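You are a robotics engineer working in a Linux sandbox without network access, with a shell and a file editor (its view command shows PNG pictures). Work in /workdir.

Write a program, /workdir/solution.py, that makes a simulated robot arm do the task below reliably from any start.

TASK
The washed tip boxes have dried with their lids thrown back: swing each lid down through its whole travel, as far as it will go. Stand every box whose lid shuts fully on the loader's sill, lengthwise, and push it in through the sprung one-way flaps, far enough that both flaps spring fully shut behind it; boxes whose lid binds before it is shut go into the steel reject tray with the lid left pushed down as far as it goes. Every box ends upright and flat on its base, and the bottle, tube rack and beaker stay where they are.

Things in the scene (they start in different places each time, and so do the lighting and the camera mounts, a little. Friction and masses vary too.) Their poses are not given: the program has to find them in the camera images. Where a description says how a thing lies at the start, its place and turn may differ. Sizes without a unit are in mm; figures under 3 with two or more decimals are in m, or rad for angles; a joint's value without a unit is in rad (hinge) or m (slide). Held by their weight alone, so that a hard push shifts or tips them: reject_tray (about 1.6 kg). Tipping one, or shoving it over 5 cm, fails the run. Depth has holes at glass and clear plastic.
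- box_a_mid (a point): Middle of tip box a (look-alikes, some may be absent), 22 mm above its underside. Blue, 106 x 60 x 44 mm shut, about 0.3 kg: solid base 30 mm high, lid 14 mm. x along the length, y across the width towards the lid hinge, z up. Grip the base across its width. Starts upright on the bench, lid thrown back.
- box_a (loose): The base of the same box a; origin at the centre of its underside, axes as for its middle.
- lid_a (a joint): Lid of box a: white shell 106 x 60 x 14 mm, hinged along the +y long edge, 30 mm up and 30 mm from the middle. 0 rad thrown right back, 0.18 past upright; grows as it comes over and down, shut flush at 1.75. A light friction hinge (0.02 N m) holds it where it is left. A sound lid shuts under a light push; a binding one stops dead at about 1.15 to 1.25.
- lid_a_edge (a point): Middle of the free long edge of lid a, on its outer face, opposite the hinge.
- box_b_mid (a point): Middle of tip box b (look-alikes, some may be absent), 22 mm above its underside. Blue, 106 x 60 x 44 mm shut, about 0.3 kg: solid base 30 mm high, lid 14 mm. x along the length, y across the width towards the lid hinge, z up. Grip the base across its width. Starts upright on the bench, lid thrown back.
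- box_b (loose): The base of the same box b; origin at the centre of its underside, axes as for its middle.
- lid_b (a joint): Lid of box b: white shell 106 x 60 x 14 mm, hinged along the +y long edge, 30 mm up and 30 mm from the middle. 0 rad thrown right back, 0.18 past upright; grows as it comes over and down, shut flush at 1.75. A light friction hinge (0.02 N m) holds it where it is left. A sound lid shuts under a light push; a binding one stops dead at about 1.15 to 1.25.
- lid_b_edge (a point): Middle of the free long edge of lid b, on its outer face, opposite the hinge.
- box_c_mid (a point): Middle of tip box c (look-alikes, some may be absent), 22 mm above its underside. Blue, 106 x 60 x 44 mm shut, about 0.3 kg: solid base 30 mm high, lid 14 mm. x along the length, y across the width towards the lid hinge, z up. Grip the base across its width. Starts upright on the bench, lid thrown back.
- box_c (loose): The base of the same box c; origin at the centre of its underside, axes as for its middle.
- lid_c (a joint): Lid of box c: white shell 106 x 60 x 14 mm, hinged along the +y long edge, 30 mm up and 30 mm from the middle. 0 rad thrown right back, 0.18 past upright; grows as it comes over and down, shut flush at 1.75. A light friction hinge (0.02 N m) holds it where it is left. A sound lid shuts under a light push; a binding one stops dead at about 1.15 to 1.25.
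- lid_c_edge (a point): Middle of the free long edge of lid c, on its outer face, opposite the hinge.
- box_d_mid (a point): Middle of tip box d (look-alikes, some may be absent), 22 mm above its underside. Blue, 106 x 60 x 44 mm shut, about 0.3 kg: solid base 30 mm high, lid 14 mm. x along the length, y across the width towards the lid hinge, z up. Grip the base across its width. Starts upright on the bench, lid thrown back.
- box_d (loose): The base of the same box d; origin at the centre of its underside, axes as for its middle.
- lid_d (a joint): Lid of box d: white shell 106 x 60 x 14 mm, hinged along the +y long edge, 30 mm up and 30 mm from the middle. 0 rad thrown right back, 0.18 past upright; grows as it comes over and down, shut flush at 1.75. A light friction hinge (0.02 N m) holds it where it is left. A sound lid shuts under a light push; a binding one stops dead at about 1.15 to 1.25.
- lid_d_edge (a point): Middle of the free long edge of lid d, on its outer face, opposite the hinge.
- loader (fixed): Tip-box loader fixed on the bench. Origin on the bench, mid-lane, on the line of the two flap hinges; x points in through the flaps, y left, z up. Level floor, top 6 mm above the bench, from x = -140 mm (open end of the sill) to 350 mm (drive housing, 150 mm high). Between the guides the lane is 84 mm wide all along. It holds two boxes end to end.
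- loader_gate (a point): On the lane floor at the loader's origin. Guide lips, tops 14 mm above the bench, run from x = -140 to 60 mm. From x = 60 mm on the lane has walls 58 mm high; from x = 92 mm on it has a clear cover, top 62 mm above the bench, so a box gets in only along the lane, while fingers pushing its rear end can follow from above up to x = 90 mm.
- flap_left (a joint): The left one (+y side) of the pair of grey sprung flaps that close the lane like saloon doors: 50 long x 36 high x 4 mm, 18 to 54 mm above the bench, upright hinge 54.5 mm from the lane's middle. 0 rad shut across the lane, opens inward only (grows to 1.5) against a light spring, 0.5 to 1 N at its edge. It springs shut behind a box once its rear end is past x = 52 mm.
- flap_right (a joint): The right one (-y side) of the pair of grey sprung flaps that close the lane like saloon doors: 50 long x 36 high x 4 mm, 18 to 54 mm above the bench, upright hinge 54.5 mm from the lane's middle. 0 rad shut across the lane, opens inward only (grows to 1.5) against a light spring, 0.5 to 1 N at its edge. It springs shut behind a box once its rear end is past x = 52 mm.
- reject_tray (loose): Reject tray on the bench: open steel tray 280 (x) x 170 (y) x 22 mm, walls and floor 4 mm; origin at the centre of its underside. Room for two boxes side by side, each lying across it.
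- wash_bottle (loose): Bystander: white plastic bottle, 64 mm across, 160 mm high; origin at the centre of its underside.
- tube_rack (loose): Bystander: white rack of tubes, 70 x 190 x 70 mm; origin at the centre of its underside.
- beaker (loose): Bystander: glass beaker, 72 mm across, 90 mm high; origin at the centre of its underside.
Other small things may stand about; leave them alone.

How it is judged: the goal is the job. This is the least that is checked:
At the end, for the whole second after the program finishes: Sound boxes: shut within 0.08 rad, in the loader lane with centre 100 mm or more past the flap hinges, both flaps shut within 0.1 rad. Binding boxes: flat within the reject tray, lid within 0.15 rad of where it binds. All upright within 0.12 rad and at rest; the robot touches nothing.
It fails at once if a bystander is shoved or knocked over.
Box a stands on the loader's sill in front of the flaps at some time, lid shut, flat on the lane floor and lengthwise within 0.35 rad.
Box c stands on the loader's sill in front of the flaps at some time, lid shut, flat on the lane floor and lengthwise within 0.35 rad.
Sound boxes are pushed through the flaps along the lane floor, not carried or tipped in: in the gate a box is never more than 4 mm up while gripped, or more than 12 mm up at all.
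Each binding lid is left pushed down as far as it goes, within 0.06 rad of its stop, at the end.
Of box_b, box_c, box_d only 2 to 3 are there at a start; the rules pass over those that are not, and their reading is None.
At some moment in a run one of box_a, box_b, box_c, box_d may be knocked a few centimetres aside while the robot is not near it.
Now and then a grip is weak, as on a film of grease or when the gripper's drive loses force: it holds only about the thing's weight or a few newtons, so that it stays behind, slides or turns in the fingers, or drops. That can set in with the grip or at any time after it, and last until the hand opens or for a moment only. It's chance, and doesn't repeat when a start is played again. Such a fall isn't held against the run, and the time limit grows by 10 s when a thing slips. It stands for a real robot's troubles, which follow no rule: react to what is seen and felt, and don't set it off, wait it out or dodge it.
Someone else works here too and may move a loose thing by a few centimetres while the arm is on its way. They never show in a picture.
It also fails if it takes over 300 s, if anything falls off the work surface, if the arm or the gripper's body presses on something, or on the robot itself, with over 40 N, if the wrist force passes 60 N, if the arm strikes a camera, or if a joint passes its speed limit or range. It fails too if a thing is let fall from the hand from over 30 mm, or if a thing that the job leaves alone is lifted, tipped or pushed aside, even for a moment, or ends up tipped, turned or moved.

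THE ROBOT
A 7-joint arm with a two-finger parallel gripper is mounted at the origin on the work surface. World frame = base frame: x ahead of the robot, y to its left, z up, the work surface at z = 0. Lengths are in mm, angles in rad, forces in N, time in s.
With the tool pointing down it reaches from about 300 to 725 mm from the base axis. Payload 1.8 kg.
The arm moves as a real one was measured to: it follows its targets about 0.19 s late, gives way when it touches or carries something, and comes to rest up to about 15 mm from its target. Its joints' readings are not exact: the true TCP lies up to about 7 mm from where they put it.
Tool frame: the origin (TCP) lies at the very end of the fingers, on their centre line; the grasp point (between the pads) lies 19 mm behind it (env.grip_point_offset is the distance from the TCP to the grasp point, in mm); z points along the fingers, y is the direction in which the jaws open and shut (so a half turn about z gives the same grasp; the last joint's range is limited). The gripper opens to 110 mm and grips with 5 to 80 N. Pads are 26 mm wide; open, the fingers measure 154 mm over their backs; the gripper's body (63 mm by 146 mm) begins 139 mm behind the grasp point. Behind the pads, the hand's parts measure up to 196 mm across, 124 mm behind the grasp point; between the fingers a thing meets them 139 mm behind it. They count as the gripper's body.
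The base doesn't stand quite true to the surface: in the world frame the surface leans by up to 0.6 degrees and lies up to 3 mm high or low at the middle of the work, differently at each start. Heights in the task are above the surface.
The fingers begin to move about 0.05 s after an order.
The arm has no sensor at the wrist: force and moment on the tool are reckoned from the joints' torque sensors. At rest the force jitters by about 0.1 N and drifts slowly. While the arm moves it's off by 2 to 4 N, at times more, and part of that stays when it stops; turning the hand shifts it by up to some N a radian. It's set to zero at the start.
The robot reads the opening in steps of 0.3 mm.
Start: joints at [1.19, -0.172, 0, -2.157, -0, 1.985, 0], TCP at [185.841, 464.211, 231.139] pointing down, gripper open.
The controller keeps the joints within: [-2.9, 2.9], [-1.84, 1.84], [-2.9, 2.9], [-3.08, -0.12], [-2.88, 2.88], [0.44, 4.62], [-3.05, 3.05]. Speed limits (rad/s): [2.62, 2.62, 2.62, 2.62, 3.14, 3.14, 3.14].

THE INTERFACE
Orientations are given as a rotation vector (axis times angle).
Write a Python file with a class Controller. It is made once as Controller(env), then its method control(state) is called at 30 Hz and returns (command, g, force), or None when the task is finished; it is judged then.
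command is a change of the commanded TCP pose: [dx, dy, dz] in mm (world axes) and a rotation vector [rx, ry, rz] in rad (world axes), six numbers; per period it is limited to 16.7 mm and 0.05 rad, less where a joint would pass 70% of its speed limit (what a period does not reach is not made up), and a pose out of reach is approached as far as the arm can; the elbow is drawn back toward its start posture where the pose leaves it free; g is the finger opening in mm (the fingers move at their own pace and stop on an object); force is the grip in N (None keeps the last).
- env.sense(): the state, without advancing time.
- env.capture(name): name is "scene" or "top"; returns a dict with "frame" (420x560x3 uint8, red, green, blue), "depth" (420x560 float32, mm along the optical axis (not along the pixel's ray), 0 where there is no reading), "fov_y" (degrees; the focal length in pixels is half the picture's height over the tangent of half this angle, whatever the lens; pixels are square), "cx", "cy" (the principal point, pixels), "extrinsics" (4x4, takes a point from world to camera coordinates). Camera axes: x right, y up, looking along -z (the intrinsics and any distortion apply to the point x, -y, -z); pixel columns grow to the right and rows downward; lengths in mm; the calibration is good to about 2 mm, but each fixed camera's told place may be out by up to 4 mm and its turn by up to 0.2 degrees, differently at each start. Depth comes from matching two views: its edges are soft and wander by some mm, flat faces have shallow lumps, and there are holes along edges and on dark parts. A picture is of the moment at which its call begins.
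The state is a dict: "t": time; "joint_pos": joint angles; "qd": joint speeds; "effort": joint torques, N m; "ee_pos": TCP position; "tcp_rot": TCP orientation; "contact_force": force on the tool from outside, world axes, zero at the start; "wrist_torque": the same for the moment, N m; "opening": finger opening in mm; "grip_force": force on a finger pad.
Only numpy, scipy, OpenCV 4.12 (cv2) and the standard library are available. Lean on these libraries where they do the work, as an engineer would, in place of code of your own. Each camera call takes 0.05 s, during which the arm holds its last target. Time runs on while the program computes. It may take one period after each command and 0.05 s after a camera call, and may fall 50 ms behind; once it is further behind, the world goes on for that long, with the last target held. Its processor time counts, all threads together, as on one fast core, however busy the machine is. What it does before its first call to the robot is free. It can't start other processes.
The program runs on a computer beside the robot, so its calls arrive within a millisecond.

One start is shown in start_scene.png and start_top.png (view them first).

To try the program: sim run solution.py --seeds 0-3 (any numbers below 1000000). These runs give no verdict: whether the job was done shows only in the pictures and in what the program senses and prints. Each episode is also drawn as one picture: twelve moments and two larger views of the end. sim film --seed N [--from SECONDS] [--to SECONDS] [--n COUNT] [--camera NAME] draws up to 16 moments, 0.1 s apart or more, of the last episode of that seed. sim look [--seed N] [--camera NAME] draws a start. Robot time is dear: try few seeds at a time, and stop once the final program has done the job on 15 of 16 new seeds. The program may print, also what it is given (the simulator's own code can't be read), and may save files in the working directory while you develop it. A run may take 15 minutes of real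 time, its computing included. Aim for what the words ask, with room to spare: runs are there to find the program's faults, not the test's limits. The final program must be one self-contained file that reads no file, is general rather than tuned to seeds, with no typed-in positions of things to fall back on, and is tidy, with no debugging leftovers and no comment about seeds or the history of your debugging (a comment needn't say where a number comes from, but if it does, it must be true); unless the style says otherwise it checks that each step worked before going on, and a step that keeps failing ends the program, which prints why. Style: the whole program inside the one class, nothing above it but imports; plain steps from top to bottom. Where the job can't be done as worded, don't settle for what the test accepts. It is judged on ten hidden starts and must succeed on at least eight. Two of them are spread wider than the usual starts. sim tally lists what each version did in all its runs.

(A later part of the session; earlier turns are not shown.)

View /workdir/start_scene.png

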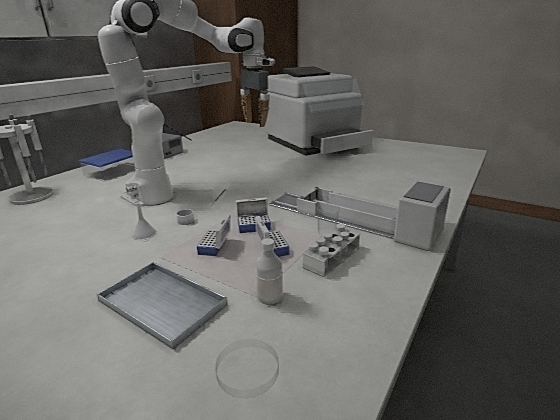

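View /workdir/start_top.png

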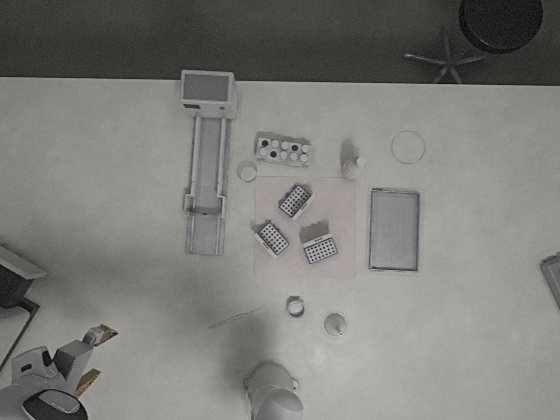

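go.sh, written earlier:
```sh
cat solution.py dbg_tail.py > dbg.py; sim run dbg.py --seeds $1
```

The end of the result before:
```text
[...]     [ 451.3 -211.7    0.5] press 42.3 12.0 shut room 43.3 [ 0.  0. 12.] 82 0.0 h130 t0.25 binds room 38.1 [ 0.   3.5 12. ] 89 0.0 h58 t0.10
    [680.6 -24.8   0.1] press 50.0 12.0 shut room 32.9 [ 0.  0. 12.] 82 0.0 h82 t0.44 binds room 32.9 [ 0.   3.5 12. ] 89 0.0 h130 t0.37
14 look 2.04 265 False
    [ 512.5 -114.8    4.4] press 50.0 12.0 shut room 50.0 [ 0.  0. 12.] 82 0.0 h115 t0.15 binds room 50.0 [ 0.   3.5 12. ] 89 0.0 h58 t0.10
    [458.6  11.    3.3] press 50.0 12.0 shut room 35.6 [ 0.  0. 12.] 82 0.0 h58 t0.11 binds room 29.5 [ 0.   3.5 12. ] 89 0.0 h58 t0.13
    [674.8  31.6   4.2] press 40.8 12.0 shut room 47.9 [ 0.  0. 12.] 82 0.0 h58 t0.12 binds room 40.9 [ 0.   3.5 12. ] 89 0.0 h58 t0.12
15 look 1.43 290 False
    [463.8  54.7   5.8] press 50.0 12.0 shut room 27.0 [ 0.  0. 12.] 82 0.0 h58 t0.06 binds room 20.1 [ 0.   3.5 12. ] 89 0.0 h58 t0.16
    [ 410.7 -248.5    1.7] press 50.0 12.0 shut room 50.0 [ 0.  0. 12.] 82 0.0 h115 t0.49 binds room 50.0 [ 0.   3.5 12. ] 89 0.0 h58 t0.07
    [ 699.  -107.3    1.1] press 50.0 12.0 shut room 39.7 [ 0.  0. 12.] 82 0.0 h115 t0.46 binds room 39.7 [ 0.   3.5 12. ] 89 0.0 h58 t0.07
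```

```bash
cd /workdir; time sh go.sh 0-1
```

```text
seed 0: ran (210.27 s, 16.11 s of it while the program computed)
  peaks (forces smoothed over 0.04 s; joint_speed as a share of its limit): {'wrist_N': 9.25, 'joint_speed': 0.62}; upsets: ['box_a knocked at 52.8 s']
  printed:
    0.0 LOOK [504.98  36.19   3.66] l1.46 m2.2 None | [ 423.4  -163.4     0.11] l1.47 m2.3 None | [ 678.61 -191.29    1.59] l1.58 m2.6 None | [638.13 -81.93   0.49] l1.69 m4.9 None rear None
    loader [578.4  328.51  -0.09] tray [ 482.21 -359.14    0.06] offsets [-0.4  -0.13  1.77  0.02  0.5   1.89 -0.01 -1.29]
    11.8 LOOK [504.96  36.08   3.66] l1.46 m2.2 None | [ 423.55 -163.42    0.12] l1.47 m2.4 None | [ 678.14 -191.02    1.6 ] l1.58 m2.6 None | [638.43 -81.76   0.51] l1.70 m5.0 None rear None
      -> press_lid [ 424. -163.] room 50.0   
       halt 21.1 [ 423.4  -152.28   46.51] F [ -1.88 -13.09   8.78] open 0.6
    25.0 LOOK [500.43  44.55   3.67] l1.71 m4.8 None | [ 424.65 -164.92    0.13] l-0.02 m1.8 shut | [ 678.16 -191.25    1.6 ] l1.58 m2.4 None | [637.89 -80.84   0.51] l1.67 m5.0 None rear None
      -> press_lid [ 678. -191.] room 50.0   
       halt 34.8 [ 662.39 -192.31   67.16] F [ 5.11 -5.6   6.71] open 0.6
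    39.2 LOOK [500.92  44.35   3.66] l1.70 m4.5 None | [ 424.66 -165.2     0.13] l-0.02 m1.8 shut | [ 678.77 -191.18    1.59] l0.57 m2.4 binds | [637.94 -81.19   0.49] l1.68 m4.8 None rear None
      -> press_lid [501.  44.] room 43.8   
       halt 48.9 [506.88  33.78  46.03] F [  1.41 -12.59   7.13] open 0.6
    52.9 LOOK [469.5   48.81   0.49] l-0.13 m6.0 shut | [ 424.57 -165.1     0.12] l-0.02 m1.8 shut | [ 678.66 -191.47    1.6 ] l0.56 m2.4 binds | [637.92 -81.03   0.51] l1.67 m4.9 None rear None
      -> press_lid [638. -81.] room 50.0   
       halt 62.3 [628.5  -66.94  62.77] F [  0.57 -12.5    7.2 ] open 0.6
    66.4 LOOK [458.56  52.28   0.5 ] l-0.03 m2.1 shut | [ 424.4  -165.21    0.13] l-0.02 m1.9 shut | [ 678.91 -191.42    1.59] l0.57 m2.6 binds | [635.06 -75.     0.5 ] l0.51 m2.2 binds rear None
      -> carry [ 679. -191.] room 19.2 [ 0.   3.5 12. ] 89.0 0.0
       route [[675.4, -191.5, 70.0, -1.5], [544.1, -277.5, 70.0, -1.5], [412.7, -363.4, 70.0, -1.5]]
       grip 64.2 [-1.43  0.36  0.39]
       halt 82.9 [ 415.4  -365.24   14.71] F [ -1.42 -14.03   5.29] open 64.2
    88.0 LOOK [458.58  51.7    0.49] l-0.02 m1.8 shut | [ 424.61 -165.07    0.13] l-0.02 m1.8 shut | [ 420.27 -363.98    1.63] l0.60 m2.6 None | [635.21 -75.35   0.5 ] l0.51 m2.2 binds rear None
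       placed err box-frame [ 0.98 -1.43] jaw dir err world [1.43 0.08] at [ 415. -365.]
      -> press_lid [ 420. -364.] room 50.0   
       halt 96.3 [ 404.59 -361.62   70.77] F [ 2.48 -4.53  8.72] open 0.6
    100.5 LOOK [458.66  51.95   0.51] l-0.01 m2.0 shut | [ 424.64 -164.87    0.12] l-0.02 m1.9 shut | [ 422.6  -366.02    1.62] l0.59 m2.9 binds | [635.12 -75.56   0.49] l0.53 m2.4 binds rear None
      -> carry [459.  52.] room 50.0 [ 0.  0. 12.] 82.0 0.0
       route [[458.7, 51.9, 70.0, 0.5], [433.4, 201.9, 70.0, -0.1], [506.7, 335.2, 70.0, -0.1]]
       grip 58.4 [-1.58  0.16  0.74]
       halt 115.3 [508.37 336.44  16.96] F [ 3.93 -6.46  2.89] open 58.4
    120.4 LOOK [505.55 337.41   3.03] l0.02 m2.5 shut | [ 424.36 -165.03    0.13] l-0.02 m1.8 shut | [ 422.67 -365.67    1.63] l0.60 m2.8 binds | [634.77 -75.     0.49] l0.51 m2.3 binds rear -124.4
       placed err box-frame [ 2.91 -0.64] jaw dir err world [0.07 0.63] at [508. 336.]
      -> push_in [506. 337.]
    137.0 LOOK [ 424.88 -164.98    0.13] l-0.02 m1.9 shut | [ 422.55 -365.75    1.62] l0.59 m2.6 binds | [634.85 -75.53   0.5 ] l0.51 m2.4 binds rear 75.8
      -> carry [635. -76.] room 50.0 [ 0.   3.5 12. ] 89.0 0.0
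       route [[633.2, -72.5, 70.0, 0.5], [588.8, -213.9, 70.0, 1.1], [544.5, -355.3, 70.0, 1.6]]
       grip 63.1 [-1.81  0.45  0.28]
       halt 152.2 [ 545.72 -356.53   16.  ] F [-5.89  1.65  3.25] open 63.1
    157.4 LOOK [ 424.7  -165.      0.13] l-0.02 m1.9 shut | [ 422.54 -365.85    1.62] l0.59 m2.6 binds | [ 549.67 -354.23    1.61] l0.50 m2.6 None rear 75.6
       placed err box-frame [ 2.13 -0.55] jaw dir err world [0.55 0.02] at [ 546. -357.]
      -> press_lid [ 550. -354.] room 50.0   
       halt 165.8 [ 533.54 -352.13   66.3 ] F [ 3.29 -4.1   6.79] open 0.6
    170.1 LOOK [ 424.66 -164.95    0.13] l-0.01 m1.9 shut | [ 422.45 -365.84    1.62] l0.59 m2.8 binds | [ 551.82 -355.83    1.62] l0.51 m2.3 binds rear 75.6
      -> carry [ 425. -165.] room 50.0 [ 0.  0. 12.] 82.0 0.0
       route [[424.7, -164.9, 70.0, 0.1], [416.3, 93.2, 70.0, -0.1], [506.7, 335.2, 70.0, -0.1]]
       grip 58.7 [-1.67  0.32  0.7 ]
       halt 186.1 [507.14 335.59  15.71] F [ 5.49 -6.43  1.58] open 58.7
    191.2 LOOK [503.04 336.78  -0.11] l0.03 m2.6 shut | [ 422.63 -366.05    1.62] l0.59 m2.6 binds | [ 551.74 -355.82    1.61] l0.50 m2.5 binds rear -125.4
       placed err box-frame [-4.21  0.73] jaw dir err world [0.08 0.72] at [507. 336.]
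      -> push_in [503. 337.]
    207.6 LOOK [ 422.6  -366.      1.62] l0.59 m2.6 binds | [ 551.88 -355.71    1.62] l0.51 m2.4 binds rear 77.0
    Done: the sound boxes are in the loader, the binding ones in the tray.
seed 1: ran (136.27 s, 12.06 s of it while the program computed)
  peaks (forces smoothed over 0.04 s; joint_speed as a share of its limit): {'wrist_N': 10.63, 'joint_speed': 0.63}; upsets: ['box_c knocked at 44.2 s']
  printed:
    0.0 LOOK [ 612.22 -139.63    0.54] l1.36 m2.4 None | [ 623.46 -293.07    5.71] l1.64 m2.5 None | [ 322.35 -303.91    4.46] l1.67 m3.5 None | [ 422.74 -123.61    2.42] l1.62 m4.2 None rear None
    loader [493.45 283.67   0.28] tray [ 526.11 -478.06   -0.03] offsets [-0.4  -6.52  5.83 -1.    0.5  -4.09  4.13 -2.91]
    11.6 LOOK [ 612.36 -139.59    0.52] l1.36 m2.6 None | [ 623.76 -292.79    5.71] l1.64 m2.2 None | [ 322.29 -303.59    4.46] l1.66 m3.7 None | [ 422.23 -123.68    2.42] l1.61 m4.2 None rear None
      -> press_lid [ 612. -140.] room 50.0   
       halt 21.2 [ 606.32 -128.67   45.69] F [-10.47   5.11   9.54] open 0.6
    25.5 LOOK [ 613.34 -139.33    0.51] l0.01 m2.1 shut | [ 623.52 -292.7     5.72] l1.65 m2.5 None | [ 321.87 -303.6     4.46] l1.67 m3.7 None | [ 422.81 -123.3     2.42] l1.63 m4.1 None rear None
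      -> press_lid [ 322. -304.] room 50.0   
       halt 34.6 [ 337.12 -306.71   68.07] F [-6.19  1.82  6.35] open 0.6
    38.5 LOOK [ 613.14 -139.69    0.51] l0.01 m1.9 shut | [ 623.74 -292.79    5.71] l1.63 m2.6 None | [ 326.37 -304.84    4.49] l0.60 m2.3 binds | [ 422.54 -123.74    2.43] l1.62 m4.2 None rear None
      -> press_lid [ 423. -124.] room 50.0   
       halt 48.0 [ 411.06 -134.82   58.52] F [-4.36 -0.01 13.05] open 0.6
    51.7 LOOK [584.95 -98.81   0.53] l0.03 m2.0 shut | [ 623.52 -292.82    5.71] l1.64 m2.6 None | [ 326.44 -304.91    4.49] l0.59 m2.3 binds | [ 426.84 -121.35    2.41] l0.50 m2.0 binds rear None
      -> press_lid [ 624. -293.] room 46.9   
       halt 62.6 [ 628.45 -281.95   47.12] F [-1.91  1.01  6.68] open 0.6
    67.3 LOOK [584.6  -98.23   0.53] l0.02 m2.0 shut | [ 624.14 -291.97    2.57] l0.01 m2.1 shut | [ 325.79 -305.13    4.49] l0.62 m2.3 binds | [ 426.93 -121.43    2.42] l0.49 m1.9 binds rear None
      -> carry [ 326. -305.] room 50.0 [ 0.   3.5 12. ] 89.0 0.0
       route [[329.2, -305.9, 70.0, -1.8], [396.4, -391.0, 70.0, -1.7], [463.6, -476.1, 70.0, -1.6]]
       grip 64.2 [-1.    1.07  0.51]
       halt 83.7 [ 463.54 -475.77   16.94] F [-8.54  9.05  2.62] open 64.2
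    89.0 LOOK [584.66 -98.3    0.53] l0.03 m1.9 shut | [ 624.38 -292.51    2.57] l0.00 m1.8 shut | [ 463.74 -475.91    4.7 ] l0.56 m2.8 None | [ 427.2  -121.41    2.4 ] l0.50 m1.9 binds rear None
       placed err box-frame [0.14 3.7 ] jaw dir err world [ 3.7  -0.04] at [ 464. -476.]
      -> press_lid [ 464. -476.] room 50.0   
       halt 97.4 [ 480.73 -477.69   67.2 ] F [-5.35  1.46  7.68] open 0.6
    101.9 LOOK [584.67 -98.74   0.53] l0.03 m1.9 shut | [ 624.43 -292.34    2.57] l0.00 m2.0 shut | [ 464.1  -475.29    4.69] l0.59 m2.3 binds | [ 427.43 -121.82    2.41] l0.50 m1.8 binds rear None
      -> carry [ 427. -122.] room 50.0 [ 0.   3.5 12. ] 89.0 0.0
       route [[425.1, -124.4, 94.0, -0.7], [506.9, -301.7, 94.0, -1.2], [588.7, -478.9, 94.0, -1.6]]
       grip 63.1 [-1.55  0.77  0.56]
       halt 118.5 [ 589.77 -479.75   18.33] F [-8.88  8.63  3.97] open 63.1
    124.0 LOOK [584.87 -98.4    0.53] l0.02 m1.8 shut | [ 624.63 -292.25    2.57] l-0.01 m1.9 shut | [ 464.23 -475.53    4.69] l0.58 m2.1 binds | [ 596.39 -474.45    1.57] l0.46 m3.0 None rear None
       placed err box-frame [ 5.28 -3.13] jaw dir err world [3.13 0.  ] at [ 590. -480.]
      -> press_lid [ 596. -474.] room 50.0   
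       MOVED at 130.2
    133.9 LOOK [584.87 -98.4    0.53] l0.02 m1.8 shut UNSEEN | [ 624.63 -292.25    2.57] l-0.01 m1.9 shut UNSEEN | [ 464.23 -475.53    4.69] l0.58 m2.1 binds UNSEEN | [ 596.39 -474.45    1.57] l0.46 m3.0 None UNSEEN rear None
    Stopped: a box is no longer to be seen standing upright
seed 0 drawn, picture: /workdir/pics/film_25_0.png
seed 1 drawn, picture: /workdir/pics/film_25_1.png
2 run

real	3m45.484s
user	0m0.027s
sys	0m0.012s
```

View /workdir/pics/film_25_0.png

View /workdir/pics/film_25_1.png

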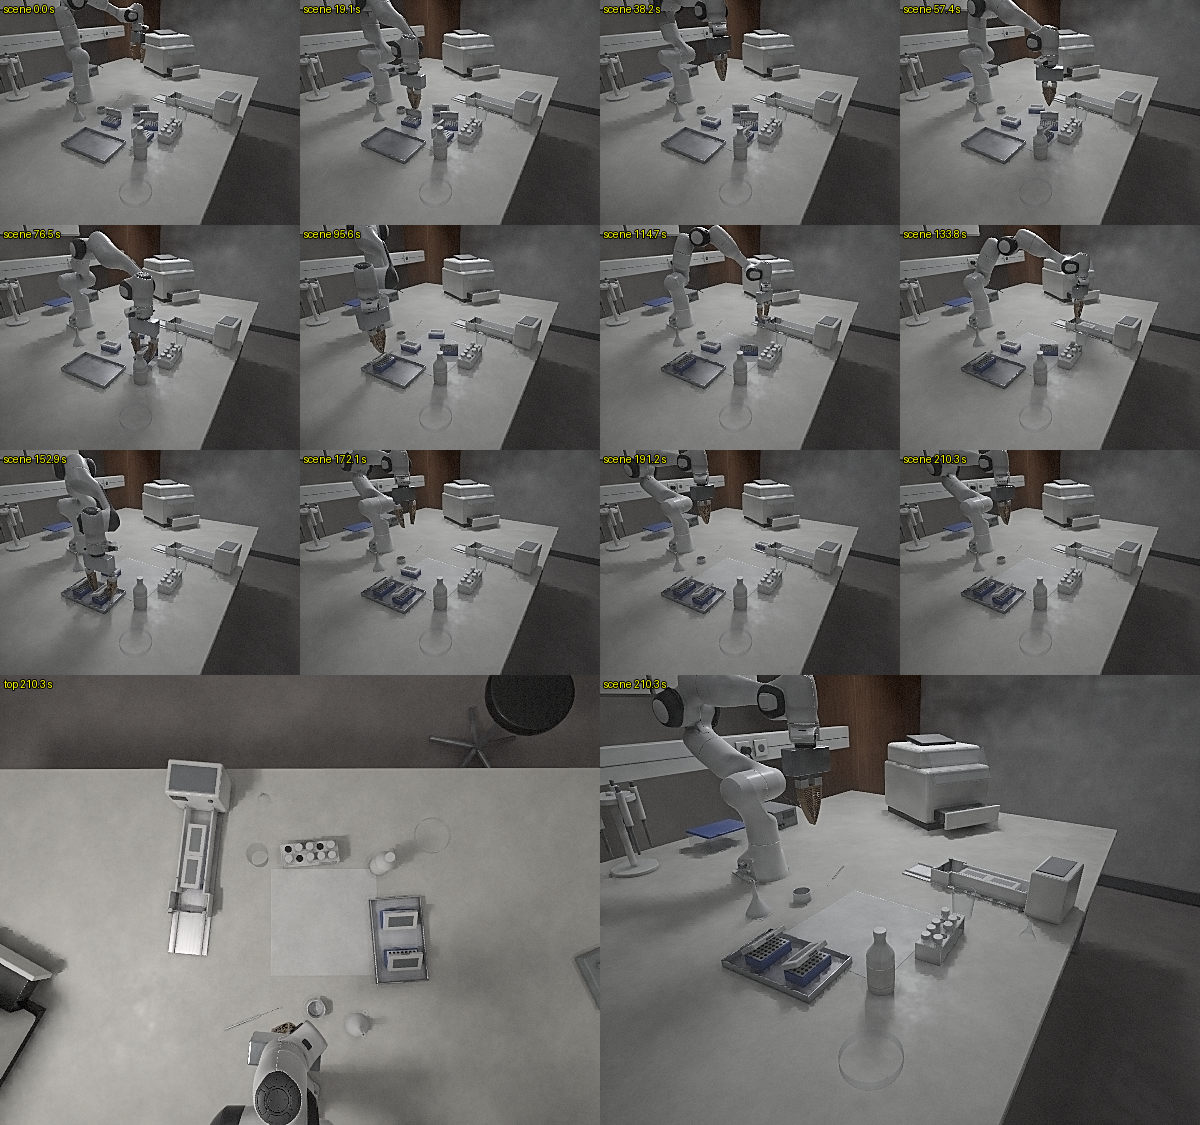

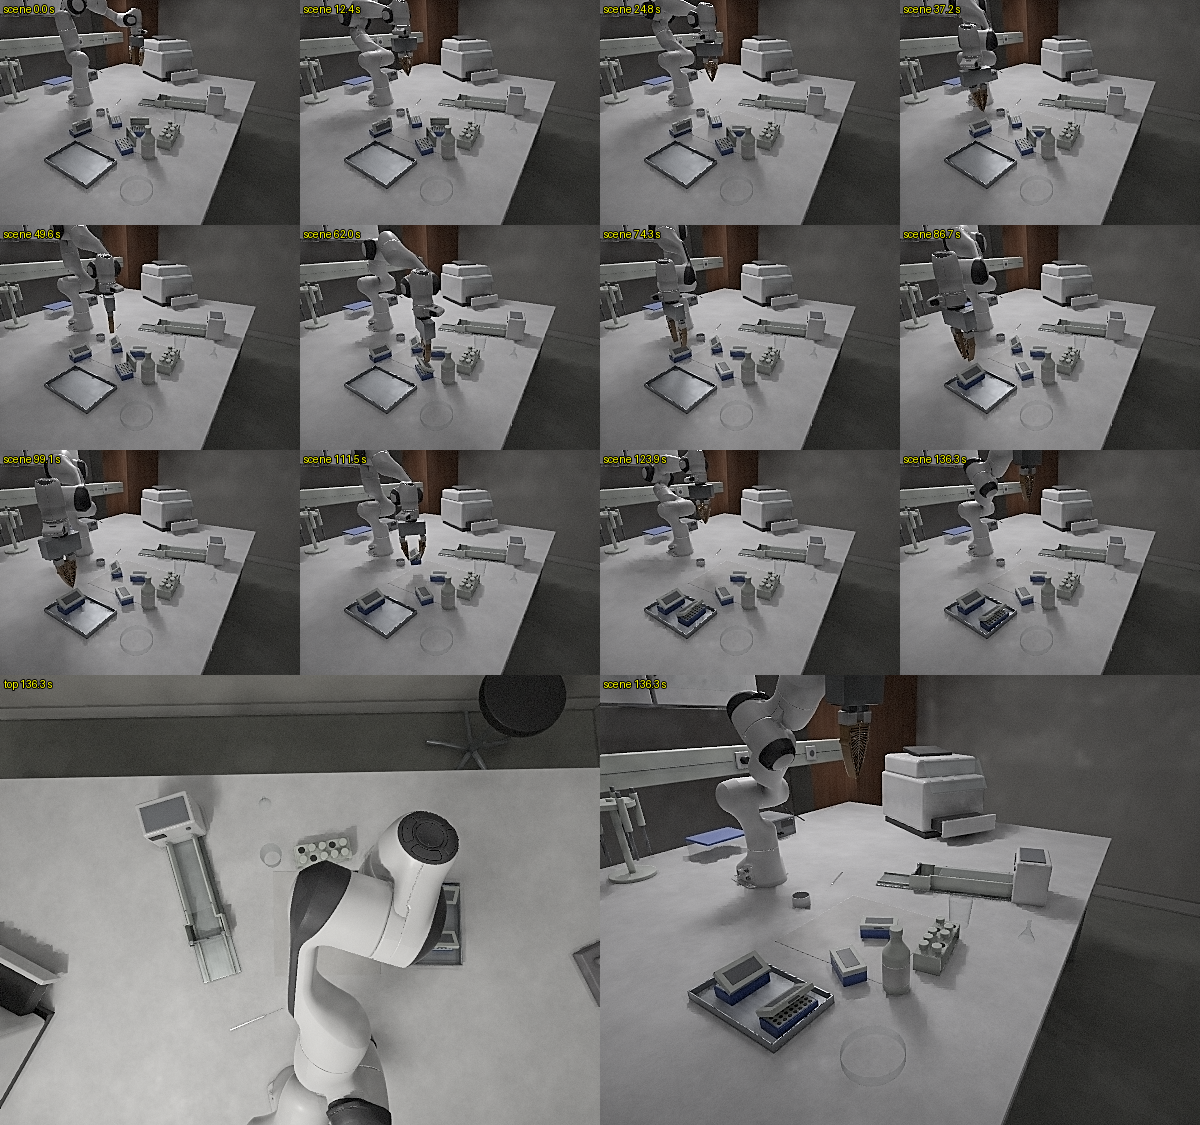

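```bash
cd /workdir; ls logs; cat > lg.py <<'E'
import pickle,sys,numpy as np
np.set_printoptions(suppress=True,precision=2,linewidth=220)
L=pickle.load(open('logs/%s.pkl'%sys.argv[1],'rb'))[0]
for r in L[(L[:,0]>float(sys.argv[2]))&(L[:,0]<float(sys.argv[3]))][::int(sys.argv[4])]: print('%.2f'%r[0],r[1:4].round(),r[4:6],r[6:9].round(1),r[9:12].round(1),r[12:14].round(1),r[14:])
E
python3 lg.py 490_280 126 136 8;python3 lg.py 490_280 43 49 4
```

```text
490_280.pkl
580_330.pkl
126.03 [299. -44. 240.] [-1.09  0.  ] [271.3  -9.1 248.8] [-9.3  7.9  0.3] [0.6 0. ] [-0.2  -0.95  0.11 -2.69  0.09  1.75  1.04]
126.30 [ 343. -112.  224.] [-0.92  0.  ] [301.2 -51.7 241.1] [-9.2  6.1  0.9] [0.6 0. ] [-0.19 -0.83  0.01 -2.66  0.01  1.85  0.88]
126.57 [ 392. -186.  207.] [-0.73  0.  ] [ 350.5 -119.5  224.7] [-9.4  6.5  1.1] [0.6 0. ] [-0.2  -0.58 -0.13 -2.53 -0.06  1.97  0.6 ]
126.83 [ 441. -260.  190.] [-0.54  0.  ] [ 401.6 -201.3  203.8] [-7.5  3.6 -0.1] [0.6 0. ] [-0.22 -0.29 -0.24 -2.33 -0.07  2.05  0.28]
127.10 [ 490. -335.  172.] [-0.35  0.  ] [ 448.4 -279.7  186.2] [-7.7  3.5  0.6] [0.6 0. ] [-0.27 -0.02 -0.28 -2.1  -0.03  2.07 -0.04]
127.37 [ 537. -407.  156.] [-0.17  0.  ] [ 501.7 -356.3  170.6] [-7.6  2.7  1.2] [0.6 0. ] [-0.36  0.24 -0.27 -1.82  0.06  2.06 -0.34]
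127.63 [ 571. -458.  144.] [-0.04  0.  ] [ 532.  -414.6  135.6] [-6.2  1.9  2.2] [0.6 0. ] [-0.49  0.52 -0.22 -1.48  0.1   1.94 -0.58]
127.90 [ 581. -474.  140.] [-0.  0.] [ 531.4 -440.4   67. ] [-4.5  1.  -0.1] [0.6 0. ] [-0.59  0.8  -0.16 -1.17  0.11  1.8  -0.71]
128.17 [ 581. -474.  140.] [0. 0.] [ 562.8 -470.4   57.6] [-6.7  1.2 -8.6] [0.6 0. ] [-0.63  0.98 -0.14 -0.87  0.11  1.72 -0.74]
128.43 [ 581. -474.  138.] [0. 0.] [ 598.9 -484.2  161. ] [-5.1  1.3 -0.6] [0.6 0. ] [-0.64  1.02 -0.14 -0.56  0.12  1.56 -0.73]
128.70 [ 581. -474.  119.] [0. 0.] [ 627.3 -504.6  205.6] [-6.3 -0.2  2.8] [0.6 0. ] [-0.65  1.12 -0.14 -0.3   0.12  1.53 -0.73]
128.97 [ 581. -474.  112.] [0. 0.] [ 617.8 -495.5  163.7] [-4.8  0.7  1.9] [0.6 0. ] [-0.66  1.21 -0.14 -0.22  0.13  1.48 -0.71]
129.23 [ 581. -474.  112.] [0. 0.] [ 606.4 -494.6  113.2] [-5.7 -0.  -1.5] [0.6 0. ] [-0.67  1.29 -0.14 -0.19  0.13  1.48 -0.71]
129.50 [ 581. -474.  112.] [0. 0.] [ 606.3 -492.2  127.8] [-7.   0.7 -1.7] [0.6 0. ] [-0.67  1.29 -0.15 -0.15  0.14  1.45 -0.7 ]
129.77 [ 581. -474.  112.] [0. 0.] [ 600.6 -488.7  125.1] [-5.7  0.1  1.1] [0.6 0. ] [-0.67  1.29 -0.15 -0.15  0.15  1.43 -0.7 ]
130.03 [ 581. -474.  112.] [0. 0.] [ 598.6 -488.   118.8] [-5.5  0.8  0.5] [0.6 0. ] [-0.67  1.3  -0.16 -0.15  0.15  1.43 -0.7 ]
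130.35 [ 581. -474.  112.] [0. 0.] [ 597.7 -487.7  117.7] [-4.9  1.   0.7] [0.6 0. ] [-0.67  1.3  -0.17 -0.15  0.16  1.43 -0.7 ]
130.62 [ 581. -474.  119.] [0. 0.] [ 597.1 -487.5  117.6] [-4.9  0.8  0.7] [0.6 0. ] [-0.67  1.3  -0.17 -0.15  0.17  1.43 -0.7 ]
130.88 [ 581. -474.  125.] [0. 0.] [ 596.4 -487.3  119.6] [-5.1  0.6 -1. ] [0.6 0. ] [-0.67  1.3  -0.18 -0.14  0.17  1.42 -0.7 ]
131.15 [ 581. -474.  125.] [0. 0.] [ 595.9 -486.4  127.3] [-5.2  0.9 -2.1] [0.6 0. ] [-0.67  1.3  -0.19 -0.13  0.18  1.41 -0.7 ]
131.42 [ 580. -473.  126.] [0. 0.] [ 595.  -485.8  129.4] [-4.8  0.4 -1.8] [0.6 0. ] [-0.67  1.3  -0.19 -0.13  0.19  1.41 -0.7 ]
131.68 [ 565. -450.  131.] [0. 0.] [ 593.9 -484.1  129.6] [-4.7  0.5 -1.3] [0.6 0. ] [-0.67  1.3  -0.2  -0.13  0.2   1.4  -0.7 ]
131.95 [ 526. -390.  147.] [0. 0.] [ 591.9 -468.3  141.9] [-5.8 -1.3 -1.9] [0.6 0. ] [-0.66  1.28 -0.23 -0.12  0.22  1.35 -0.68]
132.22 [ 473. -309.  169.] [0. 0.] [ 590.  -427.9  178.2] [-5.9 -0.8 -0.3] [0.6 0. ] [-0.61  1.23 -0.29 -0.11  0.28  1.25 -0.65]
132.48 [ 418. -226.  190.] [0. 0.] [ 586.9 -384.8  220.3] [-4.8 -0.8 -2. ] [0.6 0. ] [-0.56  1.16 -0.4  -0.11  0.38  1.15 -0.6 ]
132.75 [ 364. -144.  212.] [0. 0.] [ 584.  -346.   257.7] [-5.2 -1.3 -0.9] [0.6 0. ] [-0.5   1.11 -0.54 -0.11  0.52  1.06 -0.57]
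133.02 [313. -66. 233.] [0. 0.] [ 581.9 -302.6  299.5] [-3.9 -0.8 -1.6] [0.6 0. ] [-0.44  1.05 -0.73 -0.11  0.69  0.98 -0.52]
133.28 [280. -15. 246.] [0. 0.] [ 576.6 -254.9  344.4] [-4.1 -1.3 -1.5] [0.6 0. ] [-0.36  0.99 -0.93 -0.11  0.88  0.9  -0.47]
133.55 [270.  -1. 250.] [0. 0.] [ 567.2 -208.4  385.2] [-4.9 -1.4 -0.7] [0.6 0. ] [-0.29  0.93 -1.14 -0.11  1.07  0.83 -0.42]
133.82 [270.   0. 250.] [0. 0.] [ 556.  -169.3  416. ] [-4.5 -0.4 -0.7] [0.6 0. ] [-0.22  0.88 -1.31 -0.11  1.23  0.76 -0.37]
43.03 [ 377. -176.  112.] [0.85 0.  ] [ 380.3 -179.9  135.1] [-1.8 -0.8  1.1] [0.6 0. ] [-0.2  -0.3  -0.24 -2.53 -0.1   2.24 -1.23]
43.17 [ 377. -176.  108.] [0.85 0.  ] [ 377.9 -177.3  124.9] [-1.7  0.3  1.7] [0.6 0. ] [-0.21 -0.29 -0.23 -2.56 -0.09  2.27 -1.23]
43.30 [ 377. -176.  108.] [0.85 0.  ] [ 374.8 -175.6  113.2] [-1.7  0.5  0.5] [0.6 0. ] [-0.22 -0.28 -0.22 -2.58 -0.08  2.31 -1.24]
43.43 [ 377. -176.  108.] [0.85 0.  ] [ 374.1 -175.6  106.5] [-0.9  0.2  0.8] [0.6 0. ] [-0.23 -0.27 -0.21 -2.59 -0.08  2.32 -1.24]
43.67 [ 377. -176.  107.] [0.85 0.  ] [ 375.3 -175.9  105.1] [-0.9  0.2  0.4] [0.6 0. ] [-0.24 -0.26 -0.2  -2.59 -0.07  2.33 -1.24]
43.80 [ 377. -176.  102.] [0.85 0.  ] [ 375.4 -175.9  105.2] [-0.9 -0.1  0.1] [0.6 0. ] [-0.25 -0.26 -0.2  -2.59 -0.07  2.33 -1.25]
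43.93 [ 377. -176.   93.] [0.85 0.  ] [ 376.1 -176.   105.4] [-1.4 -0.3  0.2] [0.6 0. ] [-0.26 -0.26 -0.19 -2.59 -0.07  2.33 -1.25]
44.07 [ 377. -176.   84.] [0.85 0.  ] [ 377.9 -176.7  102.9] [-1.4  0.   1.4] [0.6 0. ] [-0.26 -0.25 -0.18 -2.59 -0.06  2.34 -1.25]
44.20 [ 377. -176.   76.] [0.85 0.  ] [ 378.5 -176.9   94.2] [-0.7 -0.   2. ] [0.6 0. ] [-0.27 -0.23 -0.18 -2.59 -0.06  2.37 -1.26]
44.33 [ 377. -176.   72.] [0.85 0.  ] [ 377.2 -176.4   81.6] [-0.7 -0.1  0.5] [0.6 0. ] [-0.28 -0.21 -0.17 -2.61 -0.05  2.4  -1.26]
44.47 [ 377. -176.   72.] [0.85 0.  ] [ 376.  -176.    71.4] [-1.1  0.4  1.1] [0.6 0. ] [-0.28 -0.18 -0.16 -2.61 -0.05  2.42 -1.26]
44.60 [ 377. -176.   72.] [0.85 0.  ] [ 376.1 -176.3   67.7] [-0.8 -0.2 -0.3] [0.6 0. ] [-0.29 -0.17 -0.16 -2.61 -0.04  2.43 -1.27]
44.73 [ 377. -176.   72.] [0.85 0.  ] [ 376.8 -176.7   67.9] [-1.1 -0.3 -0.3] [0.6 0. ] [-0.3  -0.17 -0.15 -2.61 -0.04  2.44 -1.27]
44.87 [ 377. -176.   72.] [0.85 0.  ] [ 376.9 -176.9   68. ] [-1.3 -0.2 -0.6] [0.6 0. ] [-0.3  -0.17 -0.14 -2.61 -0.04  2.44 -1.27]
45.00 [ 377. -176.   72.] [0.85 0.  ] [ 377.1 -176.9   68.2] [-1.2 -0.3 -0.8] [0.6 0. ] [-0.31 -0.17 -0.14 -2.61 -0.04  2.44 -1.27]
45.13 [ 377. -176.   72.] [0.85 0.  ] [ 377.6 -177.    69.1] [-1.6 -0.5 -1.3] [0.6 0. ] [-0.31 -0.18 -0.13 -2.61 -0.04  2.44 -1.27]
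45.27 [ 377. -176.   72.] [0.85 0.  ] [ 378.3 -177.2   70.3] [-1.9 -0.4 -1.5] [0.6 0. ] [-0.32 -0.18 -0.13 -2.61 -0.04  2.44 -1.27]
45.40 [ 377. -176.   72.] [0.85 0.  ] [ 378.8 -177.4   71.2] [-1.2 -0.3 -1.6] [0.6 0. ] [-0.32 -0.18 -0.12 -2.61 -0.03  2.44 -1.27]
45.53 [ 377. -176.   72.] [0.85 0.  ] [ 379.  -177.6   71.7] [-1.2 -0.2 -1.8] [0.6 0. ] [-0.33 -0.18 -0.12 -2.61 -0.03  2.44 -1.27]
45.67 [ 377. -176.   72.] [0.85 0.  ] [ 379.1 -177.6   71.7] [-1.3 -0.2 -1.8] [0.6 0. ] [-0.33 -0.18 -0.11 -2.61 -0.03  2.44 -1.28]
45.80 [ 379. -174.   72.] [0.85 0.  ] [ 379.1 -177.5   71.8] [-1.3 -0.4 -1.9] [0.6 0. ] [-0.34 -0.18 -0.11 -2.61 -0.03  2.44 -1.28]
45.93 [ 383. -169.   72.] [0.85 0.  ] [ 379.5 -176.8   71.8] [-1.7 -0.4 -1.3] [0.6 0. ] [-0.34 -0.18 -0.1  -2.61 -0.03  2.44 -1.28]
46.07 [ 388. -164.   72.] [0.85 0.  ] [ 381.  -173.5   71.9] [-2.6 -1.5 -1.3] [0.6 0. ] [-0.34 -0.18 -0.09 -2.61 -0.02  2.44 -1.28]
46.20 [ 392. -158.   72.] [0.85 0.  ] [ 383.6 -168.    72. ] [-2.7 -2.7 -1.1] [0.6 0.3] [-0.34 -0.18 -0.08 -2.61 -0.02  2.44 -1.28]
46.33 [ 397. -153.   72.] [0.85 0.  ] [ 386.5 -162.4   72.4] [-2.7 -2.6  0.7] [0.6 0.4] [-0.34 -0.18 -0.06 -2.61 -0.01  2.44 -1.27]
46.47 [ 402. -147.   72.] [0.85 0.  ] [ 391.  -157.1   73.8] [-2.7 -1.5  0.1] [0.6 0.2] [-0.34 -0.18 -0.05 -2.61 -0.01  2.44 -1.25]
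46.60 [ 407. -142.   72.] [0.85 0.  ] [ 396.2 -151.5   74.8] [-3.2 -2.5 -0.2] [0.6 0.2] [-0.34 -0.18 -0.03 -2.6  -0.01  2.44 -1.23]
46.73 [ 410. -138.   72.] [0.85 0.  ] [ 401.8 -145.6   74.6] [-2.5 -1.9  0.3] [0.6 0.2] [-0.34 -0.17 -0.02 -2.59 -0.    2.43 -1.21]
46.87 [ 411. -137.   72.] [0.85 0.  ] [ 407.3 -140.2   73.6] [-1.5 -1.2  0.4] [0.6 0.2] [-0.33 -0.15 -0.01 -2.58 -0.    2.43 -1.2 ]
47.00 [ 411. -137.   72.] [0.85 0.  ] [ 410.8 -137.    72.3] [-2.  -1.1  0.9] [0.6 0.1] [-0.33 -0.14 -0.   -2.57 -0.    2.43 -1.19]
47.13 [ 411. -137.   72.] [0.85 0.  ] [ 411.8 -136.6   71.5] [-2.4 -1.2  1. ] [0.6 0.2] [-0.33 -0.13 -0.   -2.56  0.    2.43 -1.19]
47.27 [ 411. -137.   70.] [0.85 0.  ] [ 412.  -136.6   71.6] [-2.4 -1.2  0.7] [0.6 0.1] [-0.33 -0.13 -0.   -2.56  0.    2.43 -1.18]
47.40 [ 412. -136.   66.] [0.85 0.  ] [ 411.9 -136.6   71.5] [-2.4 -1.1  1. ] [0.6 0.1] [-0.33 -0.13 -0.   -2.56  0.    2.43 -1.18]
47.53 [ 412. -136.   62.] [0.85 0.  ] [ 411.4 -136.4   70.5] [-1.7 -1.2  1.7] [0.6 0.2] [-0.33 -0.13 -0.   -2.56  0.    2.43 -1.18]
47.67 [ 413. -135.   58.] [0.85 0.  ] [ 409.7 -135.8   67.7] [-0.4 -1.4  1.9] [0.6 0.2] [-0.33 -0.12 -0.   -2.56  0.    2.43 -1.18]
47.80 [ 413. -135.   54.] [0.85 0.  ] [ 409.1 -135.5   63.6] [-0.4 -0.5  2.4] [0.6 0.2] [-0.33 -0.11 -0.   -2.56  0.    2.43 -1.18]
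47.93 [ 414. -134.   50.] [0.85 0.  ] [ 410.7 -135.1   59. ] [-2.6  0.3  9.4] [0.6 3.9] [-0.32 -0.1  -0.   -2.56  0.    2.45 -1.18]
48.07 [ 411. -135.   59.] [0.85 0.  ] [ 411.9 -135.    58.8] [-3.8  0.5 10.6] [0.6 4.3] [-0.32 -0.1  -0.   -2.56  0.    2.45 -1.18]
48.20 [ 411. -135.   62.] [0.85 0.  ] [ 412.7 -135.2   59.8] [-2.2 -0.2  4.6] [0.6 1.7] [-0.32 -0.1  -0.   -2.56  0.    2.45 -1.18]
48.33 [ 411. -135.   71.] [0.85 0.  ] [ 412.8 -135.3   59.9] [-2.1  0.   4.1] [0.6 1.6] [-0.32 -0.1  -0.   -2.56  0.    2.45 -1.18]
48.47 [ 411. -135.   80.] [0.85 0.  ] [ 413.3 -135.4   61.3] [-0.6 -0.2  0.3] [0.6 0.2] [-0.32 -0.11 -0.   -2.56  0.    2.45 -1.18]
48.60 [ 411. -135.   85.] [0.85 0.  ] [ 413.1 -135.4   66.6] [-0.5 -0.1 -1.2] [0.6 0. ] [-0.32 -0.12 -0.   -2.56  0.    2.44 -1.18]
48.73 [ 411. -135.   85.] [0.85 0.  ] [ 412.6 -135.2   76.4] [-1.5  0.  -1.3] [0.6 0. ] [-0.32 -0.14 -0.   -2.56  0.    2.41 -1.18]
48.87 [ 411. -135.   85.] [0.85 0.  ] [ 412.7 -135.2   85.5] [-0.6 -0.2 -0.1] [0.6 0. ] [-0.32 -0.17 -0.   -2.55  0.    2.39 -1.18]
```

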